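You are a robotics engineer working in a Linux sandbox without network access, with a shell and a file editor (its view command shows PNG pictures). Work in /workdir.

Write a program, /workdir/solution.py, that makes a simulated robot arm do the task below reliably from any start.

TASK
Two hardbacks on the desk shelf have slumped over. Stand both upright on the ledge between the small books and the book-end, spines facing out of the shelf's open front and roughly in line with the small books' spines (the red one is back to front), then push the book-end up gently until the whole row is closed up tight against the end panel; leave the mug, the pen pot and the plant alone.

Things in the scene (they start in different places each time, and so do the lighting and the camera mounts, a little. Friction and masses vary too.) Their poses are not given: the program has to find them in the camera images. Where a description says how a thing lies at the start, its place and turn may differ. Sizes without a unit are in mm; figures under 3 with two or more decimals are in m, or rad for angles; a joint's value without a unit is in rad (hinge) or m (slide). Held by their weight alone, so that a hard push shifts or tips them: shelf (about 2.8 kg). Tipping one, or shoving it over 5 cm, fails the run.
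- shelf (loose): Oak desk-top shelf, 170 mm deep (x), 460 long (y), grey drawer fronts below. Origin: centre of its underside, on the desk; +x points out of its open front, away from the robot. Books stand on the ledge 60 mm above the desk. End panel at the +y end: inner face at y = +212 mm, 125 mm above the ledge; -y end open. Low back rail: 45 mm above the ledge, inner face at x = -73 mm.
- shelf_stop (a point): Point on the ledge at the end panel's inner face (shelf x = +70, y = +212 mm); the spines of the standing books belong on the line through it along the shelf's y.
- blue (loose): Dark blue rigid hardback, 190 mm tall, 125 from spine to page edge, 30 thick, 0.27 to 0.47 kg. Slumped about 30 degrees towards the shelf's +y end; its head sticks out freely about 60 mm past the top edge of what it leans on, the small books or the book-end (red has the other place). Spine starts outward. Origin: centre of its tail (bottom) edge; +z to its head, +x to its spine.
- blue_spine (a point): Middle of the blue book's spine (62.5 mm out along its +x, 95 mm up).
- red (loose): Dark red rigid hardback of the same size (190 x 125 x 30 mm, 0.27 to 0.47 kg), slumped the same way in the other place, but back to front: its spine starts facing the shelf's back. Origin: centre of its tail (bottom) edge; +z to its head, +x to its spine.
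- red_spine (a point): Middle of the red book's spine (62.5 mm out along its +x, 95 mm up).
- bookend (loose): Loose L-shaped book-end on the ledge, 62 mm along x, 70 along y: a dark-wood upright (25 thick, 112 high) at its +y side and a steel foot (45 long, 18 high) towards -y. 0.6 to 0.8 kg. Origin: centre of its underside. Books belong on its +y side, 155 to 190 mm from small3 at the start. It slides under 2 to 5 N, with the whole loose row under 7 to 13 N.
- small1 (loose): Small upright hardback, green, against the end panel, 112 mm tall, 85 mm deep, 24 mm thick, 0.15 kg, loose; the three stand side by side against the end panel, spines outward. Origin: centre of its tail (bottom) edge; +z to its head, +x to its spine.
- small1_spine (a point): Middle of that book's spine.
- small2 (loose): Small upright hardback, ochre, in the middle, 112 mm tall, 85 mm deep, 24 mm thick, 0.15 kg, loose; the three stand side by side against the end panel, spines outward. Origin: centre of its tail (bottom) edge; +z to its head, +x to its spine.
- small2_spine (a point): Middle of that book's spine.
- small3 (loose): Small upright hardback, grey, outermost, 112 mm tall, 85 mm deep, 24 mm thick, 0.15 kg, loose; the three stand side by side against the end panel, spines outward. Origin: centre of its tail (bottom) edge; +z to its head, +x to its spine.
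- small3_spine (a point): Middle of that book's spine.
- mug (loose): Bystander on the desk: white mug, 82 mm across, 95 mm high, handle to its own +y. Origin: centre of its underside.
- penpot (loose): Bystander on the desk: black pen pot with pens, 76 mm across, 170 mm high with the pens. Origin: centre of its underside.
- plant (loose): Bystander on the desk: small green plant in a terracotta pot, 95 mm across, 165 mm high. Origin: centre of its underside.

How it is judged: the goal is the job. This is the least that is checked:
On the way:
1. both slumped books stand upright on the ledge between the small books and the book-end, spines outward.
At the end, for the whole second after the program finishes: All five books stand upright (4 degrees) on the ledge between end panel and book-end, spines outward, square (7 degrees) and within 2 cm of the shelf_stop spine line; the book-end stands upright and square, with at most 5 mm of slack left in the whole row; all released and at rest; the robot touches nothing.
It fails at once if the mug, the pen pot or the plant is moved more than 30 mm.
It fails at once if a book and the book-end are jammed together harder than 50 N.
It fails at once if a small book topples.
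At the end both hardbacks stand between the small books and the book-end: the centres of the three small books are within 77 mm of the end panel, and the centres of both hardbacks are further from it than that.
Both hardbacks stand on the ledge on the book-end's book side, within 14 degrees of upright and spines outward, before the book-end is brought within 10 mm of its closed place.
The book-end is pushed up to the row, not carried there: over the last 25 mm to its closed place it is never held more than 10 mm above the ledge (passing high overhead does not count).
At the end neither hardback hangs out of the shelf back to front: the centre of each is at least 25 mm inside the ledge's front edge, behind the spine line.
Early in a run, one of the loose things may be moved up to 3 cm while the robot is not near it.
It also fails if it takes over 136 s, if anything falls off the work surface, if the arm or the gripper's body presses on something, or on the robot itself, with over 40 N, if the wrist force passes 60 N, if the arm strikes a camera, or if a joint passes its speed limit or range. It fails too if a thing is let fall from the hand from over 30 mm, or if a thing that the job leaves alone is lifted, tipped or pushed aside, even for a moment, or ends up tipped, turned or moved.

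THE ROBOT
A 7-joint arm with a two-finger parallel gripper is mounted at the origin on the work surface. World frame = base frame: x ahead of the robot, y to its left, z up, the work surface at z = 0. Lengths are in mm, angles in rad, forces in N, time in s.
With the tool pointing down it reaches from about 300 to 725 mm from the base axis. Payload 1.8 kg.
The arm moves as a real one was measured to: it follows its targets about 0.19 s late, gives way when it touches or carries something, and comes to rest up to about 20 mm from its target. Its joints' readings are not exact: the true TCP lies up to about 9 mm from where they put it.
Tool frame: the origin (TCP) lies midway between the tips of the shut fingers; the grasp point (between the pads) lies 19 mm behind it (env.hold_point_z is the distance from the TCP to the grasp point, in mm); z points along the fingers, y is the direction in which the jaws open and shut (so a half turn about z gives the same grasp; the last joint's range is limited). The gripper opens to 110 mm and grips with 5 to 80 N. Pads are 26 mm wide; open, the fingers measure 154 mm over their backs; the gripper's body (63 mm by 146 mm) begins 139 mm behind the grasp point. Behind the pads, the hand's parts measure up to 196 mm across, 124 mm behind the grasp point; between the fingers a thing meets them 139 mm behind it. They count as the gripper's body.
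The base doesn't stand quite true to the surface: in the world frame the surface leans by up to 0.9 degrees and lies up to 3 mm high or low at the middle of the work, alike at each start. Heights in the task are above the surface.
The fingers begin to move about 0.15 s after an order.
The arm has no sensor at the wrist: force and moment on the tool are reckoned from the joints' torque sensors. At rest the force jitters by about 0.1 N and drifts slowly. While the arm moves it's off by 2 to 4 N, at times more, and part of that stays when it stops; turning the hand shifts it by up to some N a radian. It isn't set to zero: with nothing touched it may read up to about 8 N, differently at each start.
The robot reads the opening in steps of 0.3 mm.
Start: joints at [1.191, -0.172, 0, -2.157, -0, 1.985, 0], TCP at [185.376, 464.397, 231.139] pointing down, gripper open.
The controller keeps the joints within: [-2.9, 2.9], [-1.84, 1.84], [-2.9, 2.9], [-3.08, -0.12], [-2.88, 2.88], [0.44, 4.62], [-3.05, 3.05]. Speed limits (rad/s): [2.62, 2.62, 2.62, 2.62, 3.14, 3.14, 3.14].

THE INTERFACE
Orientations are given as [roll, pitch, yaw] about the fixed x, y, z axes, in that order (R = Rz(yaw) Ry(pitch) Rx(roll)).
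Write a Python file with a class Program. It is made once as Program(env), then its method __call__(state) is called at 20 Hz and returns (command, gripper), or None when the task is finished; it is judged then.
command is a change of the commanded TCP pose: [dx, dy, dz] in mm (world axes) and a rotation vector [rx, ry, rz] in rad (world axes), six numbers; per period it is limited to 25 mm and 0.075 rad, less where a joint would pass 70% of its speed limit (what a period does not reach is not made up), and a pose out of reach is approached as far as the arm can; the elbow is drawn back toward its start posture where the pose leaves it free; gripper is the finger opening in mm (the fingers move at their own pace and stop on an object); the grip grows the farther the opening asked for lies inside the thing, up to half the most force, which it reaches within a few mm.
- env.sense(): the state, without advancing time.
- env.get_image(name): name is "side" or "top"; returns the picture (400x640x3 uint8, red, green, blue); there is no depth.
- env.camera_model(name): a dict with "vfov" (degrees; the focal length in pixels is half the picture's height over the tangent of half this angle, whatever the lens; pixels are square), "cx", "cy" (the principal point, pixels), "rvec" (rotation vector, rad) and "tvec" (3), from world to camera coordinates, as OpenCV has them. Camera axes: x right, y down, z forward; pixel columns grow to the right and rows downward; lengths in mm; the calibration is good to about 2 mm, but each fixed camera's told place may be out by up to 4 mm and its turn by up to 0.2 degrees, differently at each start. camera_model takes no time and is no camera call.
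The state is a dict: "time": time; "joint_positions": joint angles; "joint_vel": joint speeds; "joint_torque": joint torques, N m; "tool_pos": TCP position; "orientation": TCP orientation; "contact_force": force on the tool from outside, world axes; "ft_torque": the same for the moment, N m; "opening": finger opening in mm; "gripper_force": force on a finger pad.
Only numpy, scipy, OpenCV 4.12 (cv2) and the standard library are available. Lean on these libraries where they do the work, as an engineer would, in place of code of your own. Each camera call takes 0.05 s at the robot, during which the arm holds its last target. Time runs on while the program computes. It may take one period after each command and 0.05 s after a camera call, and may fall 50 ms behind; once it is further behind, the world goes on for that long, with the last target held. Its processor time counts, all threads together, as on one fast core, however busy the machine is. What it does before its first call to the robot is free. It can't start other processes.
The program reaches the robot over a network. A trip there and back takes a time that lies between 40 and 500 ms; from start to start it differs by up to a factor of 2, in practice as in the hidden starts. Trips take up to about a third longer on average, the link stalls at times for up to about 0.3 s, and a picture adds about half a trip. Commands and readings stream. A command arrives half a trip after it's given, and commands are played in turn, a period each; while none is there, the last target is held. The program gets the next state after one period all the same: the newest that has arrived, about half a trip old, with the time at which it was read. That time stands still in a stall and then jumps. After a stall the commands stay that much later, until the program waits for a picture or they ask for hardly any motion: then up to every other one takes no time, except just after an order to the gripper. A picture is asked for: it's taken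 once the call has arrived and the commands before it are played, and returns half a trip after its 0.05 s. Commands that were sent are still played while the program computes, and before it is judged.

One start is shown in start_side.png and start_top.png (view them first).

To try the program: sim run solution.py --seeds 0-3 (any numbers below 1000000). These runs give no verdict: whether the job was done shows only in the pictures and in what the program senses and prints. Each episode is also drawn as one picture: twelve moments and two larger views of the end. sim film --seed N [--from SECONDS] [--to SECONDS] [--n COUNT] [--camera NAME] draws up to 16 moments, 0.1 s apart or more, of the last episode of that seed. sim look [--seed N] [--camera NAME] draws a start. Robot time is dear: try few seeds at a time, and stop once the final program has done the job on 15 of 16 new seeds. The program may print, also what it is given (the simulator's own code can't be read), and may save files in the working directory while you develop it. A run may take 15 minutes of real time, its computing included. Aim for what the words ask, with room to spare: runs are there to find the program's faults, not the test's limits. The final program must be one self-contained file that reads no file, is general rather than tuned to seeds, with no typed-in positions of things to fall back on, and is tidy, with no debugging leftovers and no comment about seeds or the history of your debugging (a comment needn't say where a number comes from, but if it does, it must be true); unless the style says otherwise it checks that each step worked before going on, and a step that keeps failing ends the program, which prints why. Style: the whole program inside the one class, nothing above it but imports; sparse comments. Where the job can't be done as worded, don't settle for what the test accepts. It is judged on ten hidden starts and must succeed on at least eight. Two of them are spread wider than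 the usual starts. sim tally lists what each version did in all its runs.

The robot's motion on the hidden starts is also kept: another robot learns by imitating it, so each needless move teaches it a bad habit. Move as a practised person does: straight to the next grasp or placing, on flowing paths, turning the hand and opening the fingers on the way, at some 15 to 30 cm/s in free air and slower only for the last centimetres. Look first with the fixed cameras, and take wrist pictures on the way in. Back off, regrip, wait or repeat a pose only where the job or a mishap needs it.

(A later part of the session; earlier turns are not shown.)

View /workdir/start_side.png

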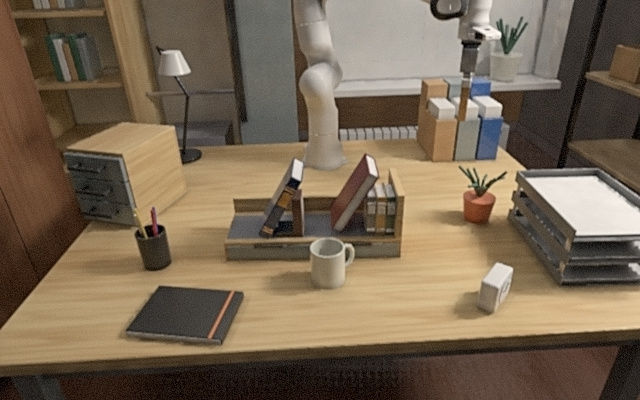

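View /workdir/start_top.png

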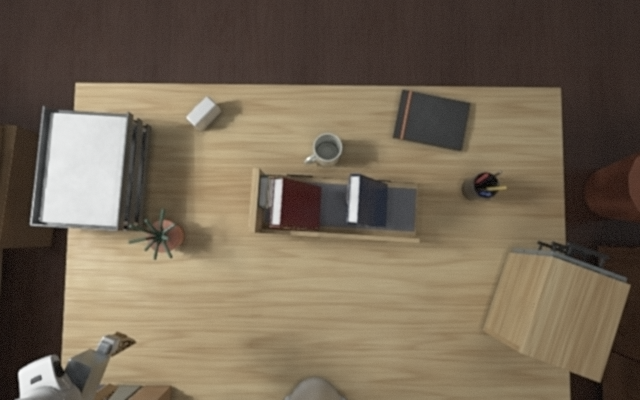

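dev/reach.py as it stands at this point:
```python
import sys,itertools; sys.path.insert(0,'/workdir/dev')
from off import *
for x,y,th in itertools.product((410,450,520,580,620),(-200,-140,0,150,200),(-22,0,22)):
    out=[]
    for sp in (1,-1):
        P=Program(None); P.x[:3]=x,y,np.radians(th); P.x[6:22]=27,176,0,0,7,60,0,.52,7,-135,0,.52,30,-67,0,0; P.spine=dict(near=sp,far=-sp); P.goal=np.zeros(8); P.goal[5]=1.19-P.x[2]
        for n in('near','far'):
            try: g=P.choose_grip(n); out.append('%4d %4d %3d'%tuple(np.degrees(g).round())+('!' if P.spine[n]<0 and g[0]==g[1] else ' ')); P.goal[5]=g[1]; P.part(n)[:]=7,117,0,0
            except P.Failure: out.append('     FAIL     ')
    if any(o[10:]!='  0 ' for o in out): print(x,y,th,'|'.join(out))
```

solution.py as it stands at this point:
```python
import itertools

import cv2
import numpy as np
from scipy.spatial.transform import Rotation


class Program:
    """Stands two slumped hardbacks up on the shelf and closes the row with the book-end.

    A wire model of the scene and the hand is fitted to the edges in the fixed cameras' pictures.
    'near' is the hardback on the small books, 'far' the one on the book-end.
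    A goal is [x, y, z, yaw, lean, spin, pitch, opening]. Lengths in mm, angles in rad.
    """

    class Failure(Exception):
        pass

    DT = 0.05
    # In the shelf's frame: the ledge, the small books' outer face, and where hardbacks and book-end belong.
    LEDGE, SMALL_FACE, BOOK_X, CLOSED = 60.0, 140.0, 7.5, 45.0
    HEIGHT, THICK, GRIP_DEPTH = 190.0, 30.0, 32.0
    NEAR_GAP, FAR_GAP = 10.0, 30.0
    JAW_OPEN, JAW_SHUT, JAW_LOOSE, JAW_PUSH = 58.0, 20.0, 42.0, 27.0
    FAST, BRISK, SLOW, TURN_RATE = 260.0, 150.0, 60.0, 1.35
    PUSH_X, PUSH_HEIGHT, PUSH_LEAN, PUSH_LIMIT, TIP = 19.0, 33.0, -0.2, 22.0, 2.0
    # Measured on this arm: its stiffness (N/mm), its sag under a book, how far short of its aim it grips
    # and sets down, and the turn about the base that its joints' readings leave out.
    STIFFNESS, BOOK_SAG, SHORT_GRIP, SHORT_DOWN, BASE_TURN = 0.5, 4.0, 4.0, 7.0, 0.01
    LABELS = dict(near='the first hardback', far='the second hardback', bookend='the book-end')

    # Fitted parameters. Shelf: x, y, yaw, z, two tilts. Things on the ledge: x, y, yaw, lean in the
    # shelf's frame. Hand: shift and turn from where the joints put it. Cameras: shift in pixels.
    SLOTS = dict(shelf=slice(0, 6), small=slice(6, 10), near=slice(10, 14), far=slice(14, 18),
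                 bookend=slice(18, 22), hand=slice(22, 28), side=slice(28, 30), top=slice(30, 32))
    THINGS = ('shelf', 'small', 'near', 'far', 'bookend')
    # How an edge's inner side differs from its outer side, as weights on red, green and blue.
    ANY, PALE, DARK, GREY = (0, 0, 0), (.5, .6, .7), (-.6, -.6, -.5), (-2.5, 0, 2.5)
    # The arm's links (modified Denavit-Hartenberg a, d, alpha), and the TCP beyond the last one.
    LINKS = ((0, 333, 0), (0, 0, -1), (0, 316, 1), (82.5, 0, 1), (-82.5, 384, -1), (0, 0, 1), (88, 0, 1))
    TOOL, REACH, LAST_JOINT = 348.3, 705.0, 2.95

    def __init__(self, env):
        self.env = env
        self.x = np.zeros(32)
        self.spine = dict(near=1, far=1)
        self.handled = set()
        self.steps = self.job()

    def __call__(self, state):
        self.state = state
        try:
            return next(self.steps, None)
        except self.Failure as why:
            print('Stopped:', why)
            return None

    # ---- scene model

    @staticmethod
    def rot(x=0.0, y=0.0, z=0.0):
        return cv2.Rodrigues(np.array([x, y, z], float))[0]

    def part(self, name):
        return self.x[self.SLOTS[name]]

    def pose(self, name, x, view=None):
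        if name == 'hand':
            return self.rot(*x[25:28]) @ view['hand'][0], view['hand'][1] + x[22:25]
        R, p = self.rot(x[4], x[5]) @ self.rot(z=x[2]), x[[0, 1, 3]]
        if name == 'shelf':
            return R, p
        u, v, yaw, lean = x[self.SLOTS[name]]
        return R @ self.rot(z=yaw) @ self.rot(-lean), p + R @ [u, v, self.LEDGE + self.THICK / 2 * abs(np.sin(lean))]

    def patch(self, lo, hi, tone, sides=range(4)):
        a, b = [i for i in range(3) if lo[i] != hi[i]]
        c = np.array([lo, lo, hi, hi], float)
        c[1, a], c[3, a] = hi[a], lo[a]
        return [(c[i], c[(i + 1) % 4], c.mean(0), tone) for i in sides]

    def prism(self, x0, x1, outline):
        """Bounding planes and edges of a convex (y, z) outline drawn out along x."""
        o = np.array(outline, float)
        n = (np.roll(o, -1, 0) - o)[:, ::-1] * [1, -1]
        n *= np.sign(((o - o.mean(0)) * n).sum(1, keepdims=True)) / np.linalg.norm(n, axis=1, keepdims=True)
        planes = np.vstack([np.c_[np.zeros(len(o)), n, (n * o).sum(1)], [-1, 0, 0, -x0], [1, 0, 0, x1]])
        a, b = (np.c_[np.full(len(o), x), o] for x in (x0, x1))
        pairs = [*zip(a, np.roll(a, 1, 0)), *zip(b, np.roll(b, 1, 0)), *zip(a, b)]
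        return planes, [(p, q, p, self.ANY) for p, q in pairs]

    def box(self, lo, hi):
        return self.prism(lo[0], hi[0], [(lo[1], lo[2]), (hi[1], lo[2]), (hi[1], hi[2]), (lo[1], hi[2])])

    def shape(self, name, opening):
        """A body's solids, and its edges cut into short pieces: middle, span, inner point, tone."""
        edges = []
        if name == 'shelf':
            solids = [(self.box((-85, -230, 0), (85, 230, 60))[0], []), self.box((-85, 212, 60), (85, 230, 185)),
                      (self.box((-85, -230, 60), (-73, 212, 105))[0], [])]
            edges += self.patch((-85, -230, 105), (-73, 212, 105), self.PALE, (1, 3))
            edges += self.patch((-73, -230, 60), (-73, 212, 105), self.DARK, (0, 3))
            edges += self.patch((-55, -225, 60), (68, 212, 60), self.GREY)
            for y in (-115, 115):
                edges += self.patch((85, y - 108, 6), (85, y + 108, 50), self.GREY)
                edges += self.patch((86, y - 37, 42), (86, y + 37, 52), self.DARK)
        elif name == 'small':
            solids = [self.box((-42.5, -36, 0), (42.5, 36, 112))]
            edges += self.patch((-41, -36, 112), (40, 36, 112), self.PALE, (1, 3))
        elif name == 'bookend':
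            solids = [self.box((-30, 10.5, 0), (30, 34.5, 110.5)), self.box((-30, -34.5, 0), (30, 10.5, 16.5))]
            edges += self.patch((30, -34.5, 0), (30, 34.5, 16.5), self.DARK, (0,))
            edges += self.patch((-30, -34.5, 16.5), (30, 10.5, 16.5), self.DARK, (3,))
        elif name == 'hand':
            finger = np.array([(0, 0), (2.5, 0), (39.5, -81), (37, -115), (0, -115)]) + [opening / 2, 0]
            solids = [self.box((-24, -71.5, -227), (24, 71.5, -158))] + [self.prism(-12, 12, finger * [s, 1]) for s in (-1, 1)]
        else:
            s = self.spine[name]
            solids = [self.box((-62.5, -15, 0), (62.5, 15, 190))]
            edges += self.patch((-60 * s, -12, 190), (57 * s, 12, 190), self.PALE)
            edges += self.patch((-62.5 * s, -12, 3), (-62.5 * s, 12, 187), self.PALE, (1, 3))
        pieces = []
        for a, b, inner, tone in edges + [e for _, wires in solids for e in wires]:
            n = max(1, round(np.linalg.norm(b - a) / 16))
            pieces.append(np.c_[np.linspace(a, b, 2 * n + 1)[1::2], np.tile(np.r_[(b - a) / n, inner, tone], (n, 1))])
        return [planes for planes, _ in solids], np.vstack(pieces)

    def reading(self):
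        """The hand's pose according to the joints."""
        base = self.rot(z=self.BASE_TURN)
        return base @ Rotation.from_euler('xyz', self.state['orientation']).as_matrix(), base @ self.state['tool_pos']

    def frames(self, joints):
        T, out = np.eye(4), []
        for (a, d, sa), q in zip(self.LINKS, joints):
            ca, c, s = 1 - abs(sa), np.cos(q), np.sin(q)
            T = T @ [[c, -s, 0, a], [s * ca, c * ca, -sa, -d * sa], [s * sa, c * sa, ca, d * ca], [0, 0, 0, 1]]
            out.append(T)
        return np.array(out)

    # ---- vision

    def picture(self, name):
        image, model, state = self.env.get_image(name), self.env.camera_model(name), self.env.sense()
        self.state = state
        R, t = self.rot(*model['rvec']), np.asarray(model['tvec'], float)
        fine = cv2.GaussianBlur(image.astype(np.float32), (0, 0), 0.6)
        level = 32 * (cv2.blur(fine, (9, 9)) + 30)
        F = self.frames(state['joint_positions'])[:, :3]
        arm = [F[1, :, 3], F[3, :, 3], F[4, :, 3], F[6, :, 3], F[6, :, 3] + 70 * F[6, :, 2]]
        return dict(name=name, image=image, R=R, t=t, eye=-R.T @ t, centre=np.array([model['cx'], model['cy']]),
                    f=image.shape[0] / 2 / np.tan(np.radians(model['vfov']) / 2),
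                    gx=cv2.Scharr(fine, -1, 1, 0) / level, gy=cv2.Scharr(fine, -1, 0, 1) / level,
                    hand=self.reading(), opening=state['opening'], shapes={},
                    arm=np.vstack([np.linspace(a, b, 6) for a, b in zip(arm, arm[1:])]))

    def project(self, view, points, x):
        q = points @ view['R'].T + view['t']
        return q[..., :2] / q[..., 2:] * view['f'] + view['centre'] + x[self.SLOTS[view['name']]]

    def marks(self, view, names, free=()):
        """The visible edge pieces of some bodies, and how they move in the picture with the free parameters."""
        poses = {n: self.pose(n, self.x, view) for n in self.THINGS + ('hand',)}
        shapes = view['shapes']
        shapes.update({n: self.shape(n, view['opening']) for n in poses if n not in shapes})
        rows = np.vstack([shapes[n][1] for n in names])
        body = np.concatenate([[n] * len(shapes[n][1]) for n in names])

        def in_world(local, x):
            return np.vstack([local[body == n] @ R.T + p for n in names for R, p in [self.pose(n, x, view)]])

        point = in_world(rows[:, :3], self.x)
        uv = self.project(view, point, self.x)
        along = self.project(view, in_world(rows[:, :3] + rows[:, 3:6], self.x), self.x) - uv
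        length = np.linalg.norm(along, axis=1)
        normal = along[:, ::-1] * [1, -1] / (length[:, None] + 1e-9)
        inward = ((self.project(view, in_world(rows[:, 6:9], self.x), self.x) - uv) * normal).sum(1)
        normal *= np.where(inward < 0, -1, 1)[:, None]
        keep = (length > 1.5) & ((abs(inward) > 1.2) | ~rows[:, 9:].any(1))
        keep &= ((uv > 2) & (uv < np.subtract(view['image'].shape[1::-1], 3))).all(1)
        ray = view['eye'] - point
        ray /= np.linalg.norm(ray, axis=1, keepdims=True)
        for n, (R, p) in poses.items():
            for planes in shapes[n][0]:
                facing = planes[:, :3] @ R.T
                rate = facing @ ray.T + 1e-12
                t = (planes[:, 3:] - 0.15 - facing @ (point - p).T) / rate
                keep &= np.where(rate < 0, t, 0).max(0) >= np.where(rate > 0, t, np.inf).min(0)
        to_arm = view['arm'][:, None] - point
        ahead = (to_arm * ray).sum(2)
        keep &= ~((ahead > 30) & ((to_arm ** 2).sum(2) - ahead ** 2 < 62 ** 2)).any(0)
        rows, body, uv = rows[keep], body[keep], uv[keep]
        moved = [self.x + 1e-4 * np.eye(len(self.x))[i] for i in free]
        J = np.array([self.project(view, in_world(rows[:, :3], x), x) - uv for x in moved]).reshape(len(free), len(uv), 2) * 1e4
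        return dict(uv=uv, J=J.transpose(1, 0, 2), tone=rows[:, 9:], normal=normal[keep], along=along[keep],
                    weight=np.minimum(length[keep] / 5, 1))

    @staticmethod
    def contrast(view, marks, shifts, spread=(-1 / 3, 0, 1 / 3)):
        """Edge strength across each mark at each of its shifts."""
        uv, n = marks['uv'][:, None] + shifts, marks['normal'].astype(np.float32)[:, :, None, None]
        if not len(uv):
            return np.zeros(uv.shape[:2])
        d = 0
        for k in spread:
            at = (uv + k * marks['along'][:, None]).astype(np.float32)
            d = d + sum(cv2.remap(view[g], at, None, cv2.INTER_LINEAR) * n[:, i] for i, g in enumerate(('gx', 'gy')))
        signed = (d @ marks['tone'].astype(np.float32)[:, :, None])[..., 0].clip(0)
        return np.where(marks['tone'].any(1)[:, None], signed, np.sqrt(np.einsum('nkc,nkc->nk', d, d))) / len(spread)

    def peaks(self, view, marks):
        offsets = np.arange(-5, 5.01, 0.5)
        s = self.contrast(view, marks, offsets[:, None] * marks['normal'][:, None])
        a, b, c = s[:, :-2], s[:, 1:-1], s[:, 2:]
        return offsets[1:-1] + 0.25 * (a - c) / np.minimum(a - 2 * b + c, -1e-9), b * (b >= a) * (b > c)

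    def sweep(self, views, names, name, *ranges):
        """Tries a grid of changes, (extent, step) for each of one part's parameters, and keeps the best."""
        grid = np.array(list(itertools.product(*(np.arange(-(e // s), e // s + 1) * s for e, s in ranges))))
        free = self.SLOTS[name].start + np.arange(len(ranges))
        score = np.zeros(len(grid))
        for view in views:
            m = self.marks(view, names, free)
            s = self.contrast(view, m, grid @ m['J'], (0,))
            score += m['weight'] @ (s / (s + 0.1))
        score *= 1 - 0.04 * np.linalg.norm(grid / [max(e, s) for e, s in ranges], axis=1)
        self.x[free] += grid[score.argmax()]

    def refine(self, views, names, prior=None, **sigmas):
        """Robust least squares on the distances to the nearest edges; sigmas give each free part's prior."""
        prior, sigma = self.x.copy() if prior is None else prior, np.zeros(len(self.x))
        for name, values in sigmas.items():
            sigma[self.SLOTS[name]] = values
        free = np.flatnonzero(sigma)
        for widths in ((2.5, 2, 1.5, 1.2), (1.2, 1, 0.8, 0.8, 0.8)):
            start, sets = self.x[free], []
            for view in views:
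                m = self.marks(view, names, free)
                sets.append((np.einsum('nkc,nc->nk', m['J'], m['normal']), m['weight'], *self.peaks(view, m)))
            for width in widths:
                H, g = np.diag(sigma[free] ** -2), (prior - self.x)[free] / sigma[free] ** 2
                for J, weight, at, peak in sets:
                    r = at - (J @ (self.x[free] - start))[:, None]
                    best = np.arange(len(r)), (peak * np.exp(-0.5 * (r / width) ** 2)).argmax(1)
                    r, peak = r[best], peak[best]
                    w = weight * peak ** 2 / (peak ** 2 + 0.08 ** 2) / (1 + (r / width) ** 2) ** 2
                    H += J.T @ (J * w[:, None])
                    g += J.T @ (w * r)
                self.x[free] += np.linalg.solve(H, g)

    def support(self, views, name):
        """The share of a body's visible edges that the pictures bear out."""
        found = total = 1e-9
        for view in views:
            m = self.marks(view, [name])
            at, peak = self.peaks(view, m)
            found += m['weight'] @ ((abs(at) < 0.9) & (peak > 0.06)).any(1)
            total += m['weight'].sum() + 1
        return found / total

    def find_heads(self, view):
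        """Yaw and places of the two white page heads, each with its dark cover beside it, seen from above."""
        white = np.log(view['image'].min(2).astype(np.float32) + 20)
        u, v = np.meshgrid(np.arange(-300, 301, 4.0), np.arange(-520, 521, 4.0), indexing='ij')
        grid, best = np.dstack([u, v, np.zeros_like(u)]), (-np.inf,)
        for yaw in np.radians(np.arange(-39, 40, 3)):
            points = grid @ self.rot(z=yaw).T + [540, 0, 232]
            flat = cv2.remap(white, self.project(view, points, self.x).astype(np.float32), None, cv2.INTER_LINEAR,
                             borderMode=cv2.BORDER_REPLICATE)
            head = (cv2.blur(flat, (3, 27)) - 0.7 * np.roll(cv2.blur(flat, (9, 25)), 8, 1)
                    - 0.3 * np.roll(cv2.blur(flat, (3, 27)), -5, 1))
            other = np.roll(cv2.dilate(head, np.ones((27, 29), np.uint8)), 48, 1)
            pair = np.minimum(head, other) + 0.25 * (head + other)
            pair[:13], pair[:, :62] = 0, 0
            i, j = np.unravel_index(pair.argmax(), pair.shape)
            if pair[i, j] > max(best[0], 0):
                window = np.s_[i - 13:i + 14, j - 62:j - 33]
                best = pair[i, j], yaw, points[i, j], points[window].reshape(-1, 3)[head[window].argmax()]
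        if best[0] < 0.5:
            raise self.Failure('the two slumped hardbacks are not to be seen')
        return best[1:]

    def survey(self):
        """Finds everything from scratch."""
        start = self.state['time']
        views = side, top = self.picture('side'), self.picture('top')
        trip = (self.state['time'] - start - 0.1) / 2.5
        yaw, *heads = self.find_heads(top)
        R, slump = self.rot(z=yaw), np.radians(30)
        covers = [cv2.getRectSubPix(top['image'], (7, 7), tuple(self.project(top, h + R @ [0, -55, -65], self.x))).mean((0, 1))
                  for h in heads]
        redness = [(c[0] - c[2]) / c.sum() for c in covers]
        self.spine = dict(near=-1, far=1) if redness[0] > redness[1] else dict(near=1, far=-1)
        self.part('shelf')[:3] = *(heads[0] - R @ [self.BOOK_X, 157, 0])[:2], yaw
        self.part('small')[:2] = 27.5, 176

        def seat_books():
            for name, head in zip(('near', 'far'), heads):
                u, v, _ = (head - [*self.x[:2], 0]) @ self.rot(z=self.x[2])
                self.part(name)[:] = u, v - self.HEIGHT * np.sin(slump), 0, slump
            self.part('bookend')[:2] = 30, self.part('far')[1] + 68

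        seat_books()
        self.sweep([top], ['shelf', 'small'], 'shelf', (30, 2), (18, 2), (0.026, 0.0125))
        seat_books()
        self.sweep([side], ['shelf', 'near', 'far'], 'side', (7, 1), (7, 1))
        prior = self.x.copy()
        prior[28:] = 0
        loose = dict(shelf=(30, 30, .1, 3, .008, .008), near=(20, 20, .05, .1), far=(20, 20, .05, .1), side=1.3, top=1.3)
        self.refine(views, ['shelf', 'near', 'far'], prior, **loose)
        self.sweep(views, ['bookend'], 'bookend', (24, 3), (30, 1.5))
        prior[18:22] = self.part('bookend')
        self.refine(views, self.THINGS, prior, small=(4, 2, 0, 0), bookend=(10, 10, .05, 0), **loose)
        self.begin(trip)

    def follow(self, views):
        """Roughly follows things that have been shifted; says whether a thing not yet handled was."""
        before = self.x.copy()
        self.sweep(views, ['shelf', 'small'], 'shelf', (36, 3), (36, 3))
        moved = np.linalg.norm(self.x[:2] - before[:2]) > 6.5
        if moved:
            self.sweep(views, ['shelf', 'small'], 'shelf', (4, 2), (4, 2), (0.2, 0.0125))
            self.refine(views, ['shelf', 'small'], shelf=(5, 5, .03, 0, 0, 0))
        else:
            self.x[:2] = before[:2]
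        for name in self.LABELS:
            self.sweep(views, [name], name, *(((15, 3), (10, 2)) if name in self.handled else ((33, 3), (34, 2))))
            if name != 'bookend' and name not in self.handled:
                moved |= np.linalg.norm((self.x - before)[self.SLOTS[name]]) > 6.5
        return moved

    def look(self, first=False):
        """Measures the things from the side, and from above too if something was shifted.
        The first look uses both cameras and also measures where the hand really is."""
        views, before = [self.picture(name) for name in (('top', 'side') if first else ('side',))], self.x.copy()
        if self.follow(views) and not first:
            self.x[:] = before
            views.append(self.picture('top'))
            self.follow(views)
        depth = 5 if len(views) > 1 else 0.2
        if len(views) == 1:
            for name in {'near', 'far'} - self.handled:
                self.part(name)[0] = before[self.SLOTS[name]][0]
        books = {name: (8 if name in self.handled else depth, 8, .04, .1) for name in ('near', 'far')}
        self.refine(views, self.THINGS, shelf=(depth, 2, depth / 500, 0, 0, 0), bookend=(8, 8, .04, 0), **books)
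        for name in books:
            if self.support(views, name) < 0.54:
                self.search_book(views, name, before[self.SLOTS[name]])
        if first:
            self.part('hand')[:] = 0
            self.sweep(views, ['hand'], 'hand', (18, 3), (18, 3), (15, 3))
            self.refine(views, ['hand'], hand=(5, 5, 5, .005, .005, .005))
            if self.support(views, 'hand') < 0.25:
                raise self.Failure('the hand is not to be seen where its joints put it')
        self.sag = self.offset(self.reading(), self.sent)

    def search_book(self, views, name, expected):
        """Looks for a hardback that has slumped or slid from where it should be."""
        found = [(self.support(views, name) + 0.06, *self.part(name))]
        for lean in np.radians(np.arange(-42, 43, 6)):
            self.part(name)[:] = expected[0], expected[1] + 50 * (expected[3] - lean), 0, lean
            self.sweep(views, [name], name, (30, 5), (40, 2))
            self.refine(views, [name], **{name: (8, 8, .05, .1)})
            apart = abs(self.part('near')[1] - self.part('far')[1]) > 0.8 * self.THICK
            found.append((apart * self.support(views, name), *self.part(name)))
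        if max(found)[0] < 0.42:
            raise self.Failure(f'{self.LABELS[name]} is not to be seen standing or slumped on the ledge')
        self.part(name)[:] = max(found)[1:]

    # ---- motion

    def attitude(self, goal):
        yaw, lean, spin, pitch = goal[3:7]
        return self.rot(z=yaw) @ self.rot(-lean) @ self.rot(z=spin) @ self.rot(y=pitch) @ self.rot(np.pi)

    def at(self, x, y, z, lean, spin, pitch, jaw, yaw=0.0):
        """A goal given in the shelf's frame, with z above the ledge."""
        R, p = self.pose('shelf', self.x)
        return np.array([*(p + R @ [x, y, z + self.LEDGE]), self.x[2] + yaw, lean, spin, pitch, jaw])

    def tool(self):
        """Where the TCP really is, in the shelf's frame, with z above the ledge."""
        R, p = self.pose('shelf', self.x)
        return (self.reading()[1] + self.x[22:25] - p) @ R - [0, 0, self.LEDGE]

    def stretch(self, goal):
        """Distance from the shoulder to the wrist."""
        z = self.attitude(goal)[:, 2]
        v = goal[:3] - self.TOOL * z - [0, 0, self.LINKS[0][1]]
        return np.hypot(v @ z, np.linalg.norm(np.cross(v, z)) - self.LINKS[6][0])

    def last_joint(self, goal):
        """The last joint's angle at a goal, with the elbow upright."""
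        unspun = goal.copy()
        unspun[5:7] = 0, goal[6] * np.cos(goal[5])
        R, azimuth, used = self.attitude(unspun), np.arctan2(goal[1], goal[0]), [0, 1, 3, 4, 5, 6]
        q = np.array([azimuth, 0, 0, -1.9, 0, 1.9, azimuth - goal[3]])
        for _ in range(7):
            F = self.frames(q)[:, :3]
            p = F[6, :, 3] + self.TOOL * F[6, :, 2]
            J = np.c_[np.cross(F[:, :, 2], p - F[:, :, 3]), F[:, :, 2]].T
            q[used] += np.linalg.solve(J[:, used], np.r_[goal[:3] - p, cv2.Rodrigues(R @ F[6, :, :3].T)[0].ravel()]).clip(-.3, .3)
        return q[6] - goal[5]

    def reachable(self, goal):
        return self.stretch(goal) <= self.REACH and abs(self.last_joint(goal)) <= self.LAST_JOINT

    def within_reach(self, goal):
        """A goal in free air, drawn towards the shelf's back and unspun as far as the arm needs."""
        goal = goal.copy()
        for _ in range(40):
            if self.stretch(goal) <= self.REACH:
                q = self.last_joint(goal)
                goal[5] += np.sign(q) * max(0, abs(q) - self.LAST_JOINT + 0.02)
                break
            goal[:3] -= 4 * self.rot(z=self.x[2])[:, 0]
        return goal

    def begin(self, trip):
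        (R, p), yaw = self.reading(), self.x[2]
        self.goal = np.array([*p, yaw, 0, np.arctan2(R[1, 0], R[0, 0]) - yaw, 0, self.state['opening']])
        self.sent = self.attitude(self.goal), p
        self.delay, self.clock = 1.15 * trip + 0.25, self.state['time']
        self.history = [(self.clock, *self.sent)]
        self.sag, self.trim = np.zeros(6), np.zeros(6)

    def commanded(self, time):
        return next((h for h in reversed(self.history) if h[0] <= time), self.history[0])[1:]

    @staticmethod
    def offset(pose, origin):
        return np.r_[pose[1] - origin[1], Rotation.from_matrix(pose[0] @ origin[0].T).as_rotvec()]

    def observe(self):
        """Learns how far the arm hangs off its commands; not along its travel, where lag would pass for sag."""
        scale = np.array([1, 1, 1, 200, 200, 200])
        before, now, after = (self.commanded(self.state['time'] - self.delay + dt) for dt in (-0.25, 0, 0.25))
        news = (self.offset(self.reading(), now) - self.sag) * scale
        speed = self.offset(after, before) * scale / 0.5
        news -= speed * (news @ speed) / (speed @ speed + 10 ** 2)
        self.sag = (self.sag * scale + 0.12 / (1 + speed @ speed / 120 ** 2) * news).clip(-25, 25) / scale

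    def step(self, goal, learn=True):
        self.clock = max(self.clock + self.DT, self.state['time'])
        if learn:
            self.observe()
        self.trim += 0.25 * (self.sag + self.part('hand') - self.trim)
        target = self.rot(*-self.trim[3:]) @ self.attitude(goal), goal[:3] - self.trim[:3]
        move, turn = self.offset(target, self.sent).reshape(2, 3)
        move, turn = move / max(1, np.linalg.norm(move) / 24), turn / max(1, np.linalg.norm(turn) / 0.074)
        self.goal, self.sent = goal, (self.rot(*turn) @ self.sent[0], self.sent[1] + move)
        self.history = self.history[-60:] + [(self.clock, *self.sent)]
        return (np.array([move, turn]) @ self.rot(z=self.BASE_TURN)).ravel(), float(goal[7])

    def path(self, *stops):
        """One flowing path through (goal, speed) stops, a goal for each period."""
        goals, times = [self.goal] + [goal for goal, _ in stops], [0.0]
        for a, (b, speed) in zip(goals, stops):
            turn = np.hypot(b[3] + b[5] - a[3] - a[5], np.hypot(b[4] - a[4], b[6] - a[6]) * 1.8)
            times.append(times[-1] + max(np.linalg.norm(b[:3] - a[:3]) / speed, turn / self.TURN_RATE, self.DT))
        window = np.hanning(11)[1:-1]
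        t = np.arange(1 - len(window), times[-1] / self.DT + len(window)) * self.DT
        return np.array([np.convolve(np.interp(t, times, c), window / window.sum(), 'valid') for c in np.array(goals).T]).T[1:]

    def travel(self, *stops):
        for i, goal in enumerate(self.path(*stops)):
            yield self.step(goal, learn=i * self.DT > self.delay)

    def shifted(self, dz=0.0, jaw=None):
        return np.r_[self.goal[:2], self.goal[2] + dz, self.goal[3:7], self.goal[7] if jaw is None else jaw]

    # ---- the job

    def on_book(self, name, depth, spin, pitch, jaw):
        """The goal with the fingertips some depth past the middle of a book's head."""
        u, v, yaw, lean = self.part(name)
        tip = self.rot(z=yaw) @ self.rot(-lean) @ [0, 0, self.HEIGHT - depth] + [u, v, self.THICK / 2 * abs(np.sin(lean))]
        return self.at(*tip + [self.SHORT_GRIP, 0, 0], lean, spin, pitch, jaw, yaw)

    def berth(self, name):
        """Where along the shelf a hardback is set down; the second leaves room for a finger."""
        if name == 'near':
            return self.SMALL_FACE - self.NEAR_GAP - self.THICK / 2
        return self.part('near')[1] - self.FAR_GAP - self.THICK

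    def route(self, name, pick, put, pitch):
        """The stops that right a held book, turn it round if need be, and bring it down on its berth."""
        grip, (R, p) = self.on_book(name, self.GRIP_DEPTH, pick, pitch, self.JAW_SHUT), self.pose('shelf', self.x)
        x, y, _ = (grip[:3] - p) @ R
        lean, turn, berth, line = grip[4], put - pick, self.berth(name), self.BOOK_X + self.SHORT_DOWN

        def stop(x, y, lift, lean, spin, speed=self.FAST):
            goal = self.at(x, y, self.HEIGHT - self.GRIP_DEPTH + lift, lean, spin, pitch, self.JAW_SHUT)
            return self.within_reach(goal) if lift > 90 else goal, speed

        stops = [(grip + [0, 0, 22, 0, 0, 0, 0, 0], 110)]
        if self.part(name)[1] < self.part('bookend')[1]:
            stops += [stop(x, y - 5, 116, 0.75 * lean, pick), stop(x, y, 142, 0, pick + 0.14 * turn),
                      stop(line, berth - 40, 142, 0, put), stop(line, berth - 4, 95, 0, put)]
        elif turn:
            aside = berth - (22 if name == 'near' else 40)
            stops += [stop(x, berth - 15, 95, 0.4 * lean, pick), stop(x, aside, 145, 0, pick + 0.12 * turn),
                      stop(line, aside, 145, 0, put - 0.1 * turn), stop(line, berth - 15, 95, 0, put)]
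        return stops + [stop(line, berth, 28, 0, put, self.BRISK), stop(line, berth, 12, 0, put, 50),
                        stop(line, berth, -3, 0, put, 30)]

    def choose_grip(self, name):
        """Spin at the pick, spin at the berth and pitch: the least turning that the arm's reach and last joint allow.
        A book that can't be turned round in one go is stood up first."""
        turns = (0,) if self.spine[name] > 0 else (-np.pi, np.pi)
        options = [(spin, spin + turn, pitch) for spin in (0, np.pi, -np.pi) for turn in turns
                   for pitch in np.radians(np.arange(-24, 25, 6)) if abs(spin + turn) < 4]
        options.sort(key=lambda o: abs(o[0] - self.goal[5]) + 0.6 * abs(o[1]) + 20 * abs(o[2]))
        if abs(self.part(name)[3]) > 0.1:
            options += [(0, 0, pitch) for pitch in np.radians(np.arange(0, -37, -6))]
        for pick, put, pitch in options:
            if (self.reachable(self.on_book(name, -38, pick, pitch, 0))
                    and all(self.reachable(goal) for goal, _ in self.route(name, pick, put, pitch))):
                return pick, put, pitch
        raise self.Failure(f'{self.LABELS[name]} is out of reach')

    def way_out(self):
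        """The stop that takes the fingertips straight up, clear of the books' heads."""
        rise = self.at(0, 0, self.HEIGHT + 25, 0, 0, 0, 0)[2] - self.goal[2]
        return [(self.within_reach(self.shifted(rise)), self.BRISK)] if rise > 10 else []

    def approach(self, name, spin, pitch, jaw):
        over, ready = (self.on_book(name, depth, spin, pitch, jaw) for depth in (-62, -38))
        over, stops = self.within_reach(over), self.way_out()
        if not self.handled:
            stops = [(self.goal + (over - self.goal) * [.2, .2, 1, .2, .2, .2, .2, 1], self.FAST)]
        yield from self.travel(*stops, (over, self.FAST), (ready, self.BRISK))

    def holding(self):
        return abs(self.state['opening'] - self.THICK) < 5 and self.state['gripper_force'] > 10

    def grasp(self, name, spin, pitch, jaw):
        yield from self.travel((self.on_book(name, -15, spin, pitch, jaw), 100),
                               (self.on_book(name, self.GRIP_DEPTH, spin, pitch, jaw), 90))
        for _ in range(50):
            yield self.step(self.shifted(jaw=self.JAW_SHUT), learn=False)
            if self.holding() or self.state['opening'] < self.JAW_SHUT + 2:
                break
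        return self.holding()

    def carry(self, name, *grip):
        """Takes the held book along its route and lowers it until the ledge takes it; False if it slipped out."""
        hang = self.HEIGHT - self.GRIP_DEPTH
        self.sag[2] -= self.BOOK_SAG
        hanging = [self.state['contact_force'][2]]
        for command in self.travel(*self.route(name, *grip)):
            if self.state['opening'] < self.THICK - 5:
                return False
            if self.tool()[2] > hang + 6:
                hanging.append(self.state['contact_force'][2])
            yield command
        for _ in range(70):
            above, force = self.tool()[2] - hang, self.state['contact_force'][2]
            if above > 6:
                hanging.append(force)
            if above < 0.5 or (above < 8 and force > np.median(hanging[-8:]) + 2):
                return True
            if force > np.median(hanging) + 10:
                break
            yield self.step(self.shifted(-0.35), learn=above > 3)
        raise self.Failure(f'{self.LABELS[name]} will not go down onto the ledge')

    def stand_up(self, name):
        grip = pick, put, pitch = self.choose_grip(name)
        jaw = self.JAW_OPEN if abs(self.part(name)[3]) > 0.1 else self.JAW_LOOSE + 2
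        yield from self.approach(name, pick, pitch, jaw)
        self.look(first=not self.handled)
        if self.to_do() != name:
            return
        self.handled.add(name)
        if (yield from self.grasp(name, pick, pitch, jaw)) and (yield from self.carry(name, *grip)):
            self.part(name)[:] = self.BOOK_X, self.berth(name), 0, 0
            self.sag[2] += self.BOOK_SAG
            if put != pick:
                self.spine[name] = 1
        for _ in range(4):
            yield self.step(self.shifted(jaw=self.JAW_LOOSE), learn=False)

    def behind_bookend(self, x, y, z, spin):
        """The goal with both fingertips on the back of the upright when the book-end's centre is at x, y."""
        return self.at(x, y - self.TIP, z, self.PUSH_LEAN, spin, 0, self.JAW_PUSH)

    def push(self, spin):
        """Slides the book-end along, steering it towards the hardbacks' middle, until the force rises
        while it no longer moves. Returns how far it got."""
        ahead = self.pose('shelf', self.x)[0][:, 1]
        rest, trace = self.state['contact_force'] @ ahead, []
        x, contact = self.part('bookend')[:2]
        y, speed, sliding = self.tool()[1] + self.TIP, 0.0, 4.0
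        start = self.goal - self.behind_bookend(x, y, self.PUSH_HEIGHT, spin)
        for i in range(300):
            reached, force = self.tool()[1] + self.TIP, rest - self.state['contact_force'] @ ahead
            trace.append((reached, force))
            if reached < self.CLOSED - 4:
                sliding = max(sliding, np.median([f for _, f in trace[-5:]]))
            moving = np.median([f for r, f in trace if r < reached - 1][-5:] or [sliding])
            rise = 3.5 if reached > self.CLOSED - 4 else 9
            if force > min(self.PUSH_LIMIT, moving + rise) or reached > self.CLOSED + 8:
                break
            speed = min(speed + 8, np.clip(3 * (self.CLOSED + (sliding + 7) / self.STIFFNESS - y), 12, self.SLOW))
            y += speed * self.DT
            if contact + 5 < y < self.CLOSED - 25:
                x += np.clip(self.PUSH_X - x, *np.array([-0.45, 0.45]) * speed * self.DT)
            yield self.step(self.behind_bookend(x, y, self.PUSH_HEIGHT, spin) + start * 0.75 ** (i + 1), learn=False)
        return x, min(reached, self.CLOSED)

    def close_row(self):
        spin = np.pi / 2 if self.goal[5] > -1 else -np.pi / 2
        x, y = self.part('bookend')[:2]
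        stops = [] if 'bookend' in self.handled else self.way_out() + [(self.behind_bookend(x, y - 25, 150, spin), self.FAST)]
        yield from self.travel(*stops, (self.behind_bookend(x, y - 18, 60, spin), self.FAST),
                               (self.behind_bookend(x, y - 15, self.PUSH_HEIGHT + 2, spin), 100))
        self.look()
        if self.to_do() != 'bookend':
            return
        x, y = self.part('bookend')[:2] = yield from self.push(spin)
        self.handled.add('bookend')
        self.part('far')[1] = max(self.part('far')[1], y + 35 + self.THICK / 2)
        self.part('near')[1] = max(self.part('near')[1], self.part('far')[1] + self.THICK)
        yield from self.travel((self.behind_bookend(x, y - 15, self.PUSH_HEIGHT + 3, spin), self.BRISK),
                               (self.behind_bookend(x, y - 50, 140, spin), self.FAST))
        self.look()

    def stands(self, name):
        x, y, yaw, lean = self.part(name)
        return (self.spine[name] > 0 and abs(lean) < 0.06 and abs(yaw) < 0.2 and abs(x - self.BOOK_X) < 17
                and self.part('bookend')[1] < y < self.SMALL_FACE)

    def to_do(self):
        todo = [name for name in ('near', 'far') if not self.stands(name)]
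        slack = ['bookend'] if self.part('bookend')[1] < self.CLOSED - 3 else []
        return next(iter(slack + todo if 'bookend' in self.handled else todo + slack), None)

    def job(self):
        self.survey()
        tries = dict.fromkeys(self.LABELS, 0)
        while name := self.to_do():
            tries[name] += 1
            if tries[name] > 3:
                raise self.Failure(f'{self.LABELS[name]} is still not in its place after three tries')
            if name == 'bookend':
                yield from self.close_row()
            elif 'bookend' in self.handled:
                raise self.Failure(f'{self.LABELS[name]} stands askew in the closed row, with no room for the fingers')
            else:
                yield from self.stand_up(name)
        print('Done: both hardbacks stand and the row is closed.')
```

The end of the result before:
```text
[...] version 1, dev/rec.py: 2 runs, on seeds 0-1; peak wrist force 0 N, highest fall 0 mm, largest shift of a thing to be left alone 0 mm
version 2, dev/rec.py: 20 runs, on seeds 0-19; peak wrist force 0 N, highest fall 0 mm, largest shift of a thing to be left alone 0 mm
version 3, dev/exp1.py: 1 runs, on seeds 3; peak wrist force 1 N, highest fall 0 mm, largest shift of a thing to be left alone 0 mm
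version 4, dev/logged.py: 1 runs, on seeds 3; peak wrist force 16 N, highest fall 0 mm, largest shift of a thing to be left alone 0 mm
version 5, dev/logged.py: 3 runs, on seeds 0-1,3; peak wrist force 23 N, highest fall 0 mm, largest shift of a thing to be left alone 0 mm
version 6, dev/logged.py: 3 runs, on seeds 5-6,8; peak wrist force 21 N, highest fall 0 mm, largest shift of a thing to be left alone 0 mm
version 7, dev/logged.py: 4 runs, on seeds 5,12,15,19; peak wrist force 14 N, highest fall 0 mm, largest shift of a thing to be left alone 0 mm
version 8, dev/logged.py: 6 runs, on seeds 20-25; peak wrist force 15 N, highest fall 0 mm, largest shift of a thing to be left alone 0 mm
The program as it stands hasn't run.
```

```bash
cd /workdir && cat dev/replay.py; cat dev/place.py; python3 dev/place.py 20 21 22 23 24 25; python3 dev/replay.py 21
```

```text
import sys; sys.path.insert(0,'/workdir/dev')
from off import *
for s in sys.argv[1:]:
    L=pickle.load(open(f'/workdir/data/r{s}.pkl','rb'))[1]
    for k,l in enumerate(L[1:5],1):
        P=Program(Env(l['pics'])); P.spine=l['spine']; P.handled=set(l['handled']); P.x=l['x0'].copy(); P.sent=(np.eye(3),np.zeros(3)); t=time.process_time()
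        try: P.look(first=k==1)
        except Exception as e: print(s,k,repr(e)); continue
        t=time.process_time()-t; v=[P.picture(p['name']) for p in l['pics']]
        print(s,k,show(P)[50:],[round(float(P.support(v,n)),2) for n in('near','far','bookend')],round(t,2))
import sys; sys.path.insert(0,'/workdir/dev')
from off import *
for s in sys.argv[1:]:
    log,L=pickle.load(open(f'/workdir/data/r{s}.pkl','rb')); P=Program(None); k=0
    for i,l in enumerate(log[:-1]):
        if 'carry' in l['ph'] and 'carry' not in log[i-1]['ph']: a=log[i+3]; g=log[i-1]['goal']
        if 'carry' in l['ph'] and 'carry' not in log[i+1]['ph']:
            b=log[i+6]; P.x=l['x']; n=('near','far')[min(k,1)]; k+=1; Rs,ps=P.pose('shelf',P.x)
            def hp(e): P.state=e['s']; return P.pose('hand',P.x,dict(hand=P.reading()))
            (Ra,pa),(Rb,pb)=hp(a),hp(b); tail=P.pose(n,P.x)[1]; pred=(Rb@Ra.T@(tail-pa)+pb-ps)@Rs
            print(s,n.ljust(4),'red ' if L[0]['spine'][n]<0 else 'blue','grasp err',(pa-g[:3])@Rs,'tcp',(pb-ps)@Rs-[0,0,60],'pred',pred[:2],'seen',L[3]['x'][P.SLOTS[n]][:2],'after push',L[4]['x'][P.SLOTS[n]][:1].round(1),'both',L[-1]['x'][P.SLOTS[n]][:1].round(1))
20 near red  grasp err [ 2.8 -3.   0.2] tcp [ 12.3 113.2 157.7] pred [ 17.2 111.1] seen [  9.9 123.4] after push [10.2] both [9.5]
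20 far  blue grasp err [-0.7 -0.4  1.7] tcp [ 12.7  58.7 159. ] pred [ 8.8 59.5] seen [13.  60.2] after push [12.3] both [12.8]
21 near blue grasp err [-1.  -1.2  3. ] tcp [  9.4 110.2 157.9] pred [  6.2 111.3] seen [ 11.4 109.8] after push [13.9] both [9.3]
21 far  red  grasp err [-0.9 -2.   0.9] tcp [ 13.   48.4 158.2] pred [12.6 44.2] seen [-1.  54.3] after push [-0.4] both [-5.2]
22 near blue grasp err [ 2.6 -1.2  1.9] tcp [ 11.6 112.3 157. ] pred [  5.1 112.8] seen [  8.8 113.2] after push [9.7] both [6.7]
22 far  red  grasp err [ 0.4 -2.4  1.9] tcp [ 13.3  49.9 157.5] pred [16.2 45. ] seen [ 3.  55.8] after push [4.] both [-0.2]
23 near blue grasp err [1.6 0.2 2.9] tcp [ 10.4 111.1 159.4] pred [  5.4 110.5] seen [ 10.4 110.3] after push [11.4] both [9.6]
23 far  red  grasp err [-3.7 -0.1  3.2] tcp [  9.3  48.1 161.2] pred [ 6.1 45. ] seen [ 2.5 50.5] after push [2.] both [-5.1]
24 near red  grasp err [ 0.8 -0.7  3.9] tcp [ 11.8 112.9 160.9] pred [ 15.3 110.5] seen [  5.6 121.5] after push [6.9] both [2.5]
24 far  blue grasp err [-1.8 -1.1  2. ] tcp [ 12.2  56.4 158.1] pred [ 9.5 57.2] seen [15.7 58.6] after push [18.7] both [15.]
25 near red  grasp err [ 3.9 -1.   1.5] tcp [ 12.3 116.7 159.8] pred [ 15.4 116.3] seen [  3.6 127.1] after push [4.5] both [6.9]
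25 far  blue grasp err [-1.4  0.9  2.4] tcp [ 13.8  63.5 157.7] pred [ 9.7 63.6] seen [11.1 69.1] after push [11.6] both [13.3]
21 1 1.  60.7 -1.1 30.3] F [  -0.1 -128.7   -0.8   30.6] E [ 22.2 -60.1  -0.5] H [-0.4  2.  -0.9  0.1  0.1 -0. ] [0.67, 0.62, 0.72] 0.26
21 2  8.3 110.7   0.6   0.2] F [  -6.3 -127.2   -0.5   30.3] E [ 21.7 -58.9  -0.6] H [-0.4  2.  -0.9  0.1  0.1 -0. ] [0.67, 0.62, 0.76] 0.21
21 3 11.4 109.8   0.5   0.1] F [-1.  54.3  1.4 -0.4] E [ 23.2 -58.5  -0.1] H [-0.4  2.  -0.9  0.1  0.1 -0. ] [0.76, 0.69, 0.87] 0.09
21 4 13.9 125.4   0.8  -0.7] F [-0.4 92.1  0.1  1.5] E [20.9 45.5 -0.5] H [-0.4  2.  -0.9  0.1  0.1 -0. ] [0.72, 0.76, 0.87] 0.09
```

```bash
cd /workdir && cp solution.py dev/sol_v8.py && python3 - <<'E'
s=open('solution.py').read()
def rep(a,b):
    global s
    assert s.count(a)==1,(a,s.count(a))
    s=s.replace(a,b)
rep('''    # Measured on this arm: its stiffness (N/mm), its sag under a book, how far short of its aim it grips
    # and sets down, and the turn about the base that its joints' readings leave out.
    STIFFNESS, BOOK_SAG, SHORT_GRIP, SHORT_DOWN, BASE_TURN = 0.5, 4.0, 4.0, 7.0, 0.01
''','''    # Measured on this arm: its stiffness (N/mm), its sag under a book, and the turn about the base that its
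    # joints' readings leave out; how far short it grips and sets down, and how far a turned book drifts along.
    STIFFNESS, BOOK_SAG, BASE_TURN = 0.5, 4.0, 0.01
    SHORT_GRIP, SHORT_DOWN, TURN_DRIFT = dict(near=5.0, far=11.0), 8.0, 5.0
''')
rep("[self.SHORT_GRIP, 0, 0]","[self.SHORT_GRIP[name], 0, 0]")
rep('''        lean, turn, berth, line = grip[4], put - pick, self.berth(name), self.BOOK_X + self.SHORT_DOWN
''','''        lean, turn, line = grip[4], put - pick, self.BOOK_X + self.SHORT_DOWN
        berth = self.berth(name) - (self.TURN_DRIFT if turn else 0)
''')
rep('''                moved |= np.linalg.norm((self.x - before)[self.SLOTS[name]]) > 6.5
''','''                moved |= np.hypot(*(self.x - before)[self.SLOTS[name]][:2] / (10, 6.5)) > 1
''')
rep("< self.CLOSED - 3 else","< self.CLOSED - 3.5 else")
open('solution.py','w').write(s)
E
python3 dev/replay.py 21 20 | cut -c1-170; cat dev/pert.py | head -40; python3 dev/reach.py | tail -30
```

```text
21 1 1.  60.7 -1.1 30.3] F [  -0.1 -128.7   -0.8   30.6] E [ 22.2 -60.1  -0.5] H [-0.4  2.  -0.9  0.1  0.1 -0. ] [0.67, 0.62, 0.72] 0.28
21 2  8.3 110.7   0.6   0.2] F [  -6.3 -127.2   -0.5   30.3] E [ 21.7 -58.9  -0.6] H [-0.4  2.  -0.9  0.1  0.1 -0. ] [0.67, 0.62, 0.76] 0.23
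21 3 11.4 109.8   0.5   0.1] F [-1.  54.3  1.4 -0.4] E [ 23.2 -58.5  -0.1] H [-0.4  2.  -0.9  0.1  0.1 -0. ] [0.76, 0.69, 0.87] 0.1
21 4 13.9 125.4   0.8  -0.7] F [-0.4 92.1  0.1  1.5] E [20.9 45.5 -0.5] H [-0.4  2.  -0.9  0.1  0.1 -0. ] [0.72, 0.76, 0.87] 0.09
20 1 3.1 59.5  0.1 30.5] F [  -7.4 -148.2   -1.    30. ] E [ 17.4 -81.   -1.6] H [-5.2 -2.4 -1.1  0.   0.3 -0. ] [0.7, 0.76, 0.82] 0.26
20 2  8.6 122.2  -0.7  -0.1] F [  -7.4 -147.3   -1.6   29.4] E [ 17.2 -80.7  -1.7] H [-5.2 -2.4 -1.1  0.   0.3 -0. ] [0.79, 0.78, 0.77] 0.1
20 3  9.9 123.4  -0.   -0.7] F [13.  60.2  1.  -0.6] E [ 17.5 -79.9  -1.7] H [-5.2 -2.4 -1.1  0.   0.3 -0. ] [0.73, 0.74, 0.8] 0.1
20 4 10.2 126.1  -0.   -1.3] F [12.3 94.7  0.8 -0.5] E [31.3 43.3 -0.1] H [-5.2 -2.4 -1.1  0.   0.3 -0. ] [0.72, 0.7, 0.6] 0.1
import sys; sys.path.insert(0,'/workdir/dev')
from off import *
from multiprocessing import Pool
rng=np.random.default_rng(0)
def go(a):
    s,k,name,d=a; l=pickle.load(open(f'/workdir/data/r{s}.pkl','rb'))[1][k]
    P=Program(Env(l['pics'])); P.spine=l['spine']; P.handled=set(l['handled']); P.x=l['x'].copy(); P.x[22:28]=l['x0'][22:28]; P.sent=(np.eye(3),np.zeros(3)); P.part(name)[:len(d)]+=d
    t=time.process_time()
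    try: P.look(first=k==1); e=P.x-l['x']
    except Exception as ex: return s,k,name,d,repr(ex)
    bad=abs(e[[0,1,10,11,14,15,18,19,22,23,24]]).max()>5 or abs(e[[2,13,17]]).max()>.035
    return (s,k,name,d,e[[0,1,10,11,14,15,18,19,22,23,24]],np.degrees(e[[2,13,17]]),round(time.process_time()-t,1)) if bad else None
J=[]
for s in map(int,sys.argv[1:]):
    for name in('shelf','near','far','bookend'):
        for _ in range(5):
            a=rng.uniform(0,6.28); J.append((s,1,name,np.r_[rng.uniform(15,30)*np.array([np.cos(a),np.sin(a)]),rng.uniform(-.08,.08),rng.uniform(-.1,.1) if name in('near','far') else 0]))
    for lean in(-.5,-.25,.15,.3): J.append((s,2,'near',np.array([3,-40*lean,0,lean]))); J.append((s,3,'far',np.array([3,-40*lean,0,lean])))
cv2.setNumThreads(0)
with Pool(4) as p: R=p.map(go,J)
for r in R:
    if r: print(*r)
print(sum(r is not None for r in R),'of',len(R))
410 200 -22    0    0 -12 |   0  180   0 | 180    0  12 |   0    0   0 
450 150 -22    0    0  -6 |   0  180   0 | 180    0   6 |   0    0   0 
450 200 -22    0    0 -18 |   0  180   0 | 180    0  18 |   0    0   0 
520 150 -22    0    0 -24 |   0  180   0 | 180    0  24 |   0    0   0 
520 200 -22    0    0 -30 |   0  180   0 |   0    0 -30!|   0    0   0 
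520 200 0    0    0  -6 |   0  180   0 | 180    0   6 |   0    0   0 
580 -140 -22    0    0  -6 |   0  180   0 | 180    0   6 |   0    0   0 
580 -140 0    0    0   0 | 180    0   6 | 180    0   0 |   0    0   0 
580 0 -22    0    0 -12 |   0  180   0 | 180    0  12 |   0    0   0 
580 150 -22    0    0 -30 |   0  180   0 |   0    0 -30!|   0    0   0 
580 150 0    0    0  -6 |   0  180   0 | 180    0   6 |   0    0   0 
580 200 -22    0    0 -36 |   0  180   0 |   0    0 -36!|   0    0   0 
580 200 0    0    0 -18 |   0  180   0 |   0    0 -18!|   0    0   0 
620 -200 -22    0    0  -6 | 180    0   0 | 180    0   6 |   0    0   0 
620 -140 -22    0    0 -12 |   0  180   0 |   0    0 -12!|   0    0   0 
620 -140 0    0    0   0 | 180    0  12 | 180    0   0 |   0    0   0 
620 0 -22    0    0 -18 |   0  180   0 |   0    0 -18!|   0    0   0 
620 150 -22    0    0 -36 |   0  180  -6 |   0    0 -36!|   0    0  -6 
620 150 0    0    0 -12 |   0  180   0 |   0    0 -12!|   0    0   0 
620 200 -22      FAIL     | 180    0  12 |     FAIL     |   0    0 -12 
620 200 0    0    0 -18 |   0  180   0 |   0    0 -18!|   0    0   0
```

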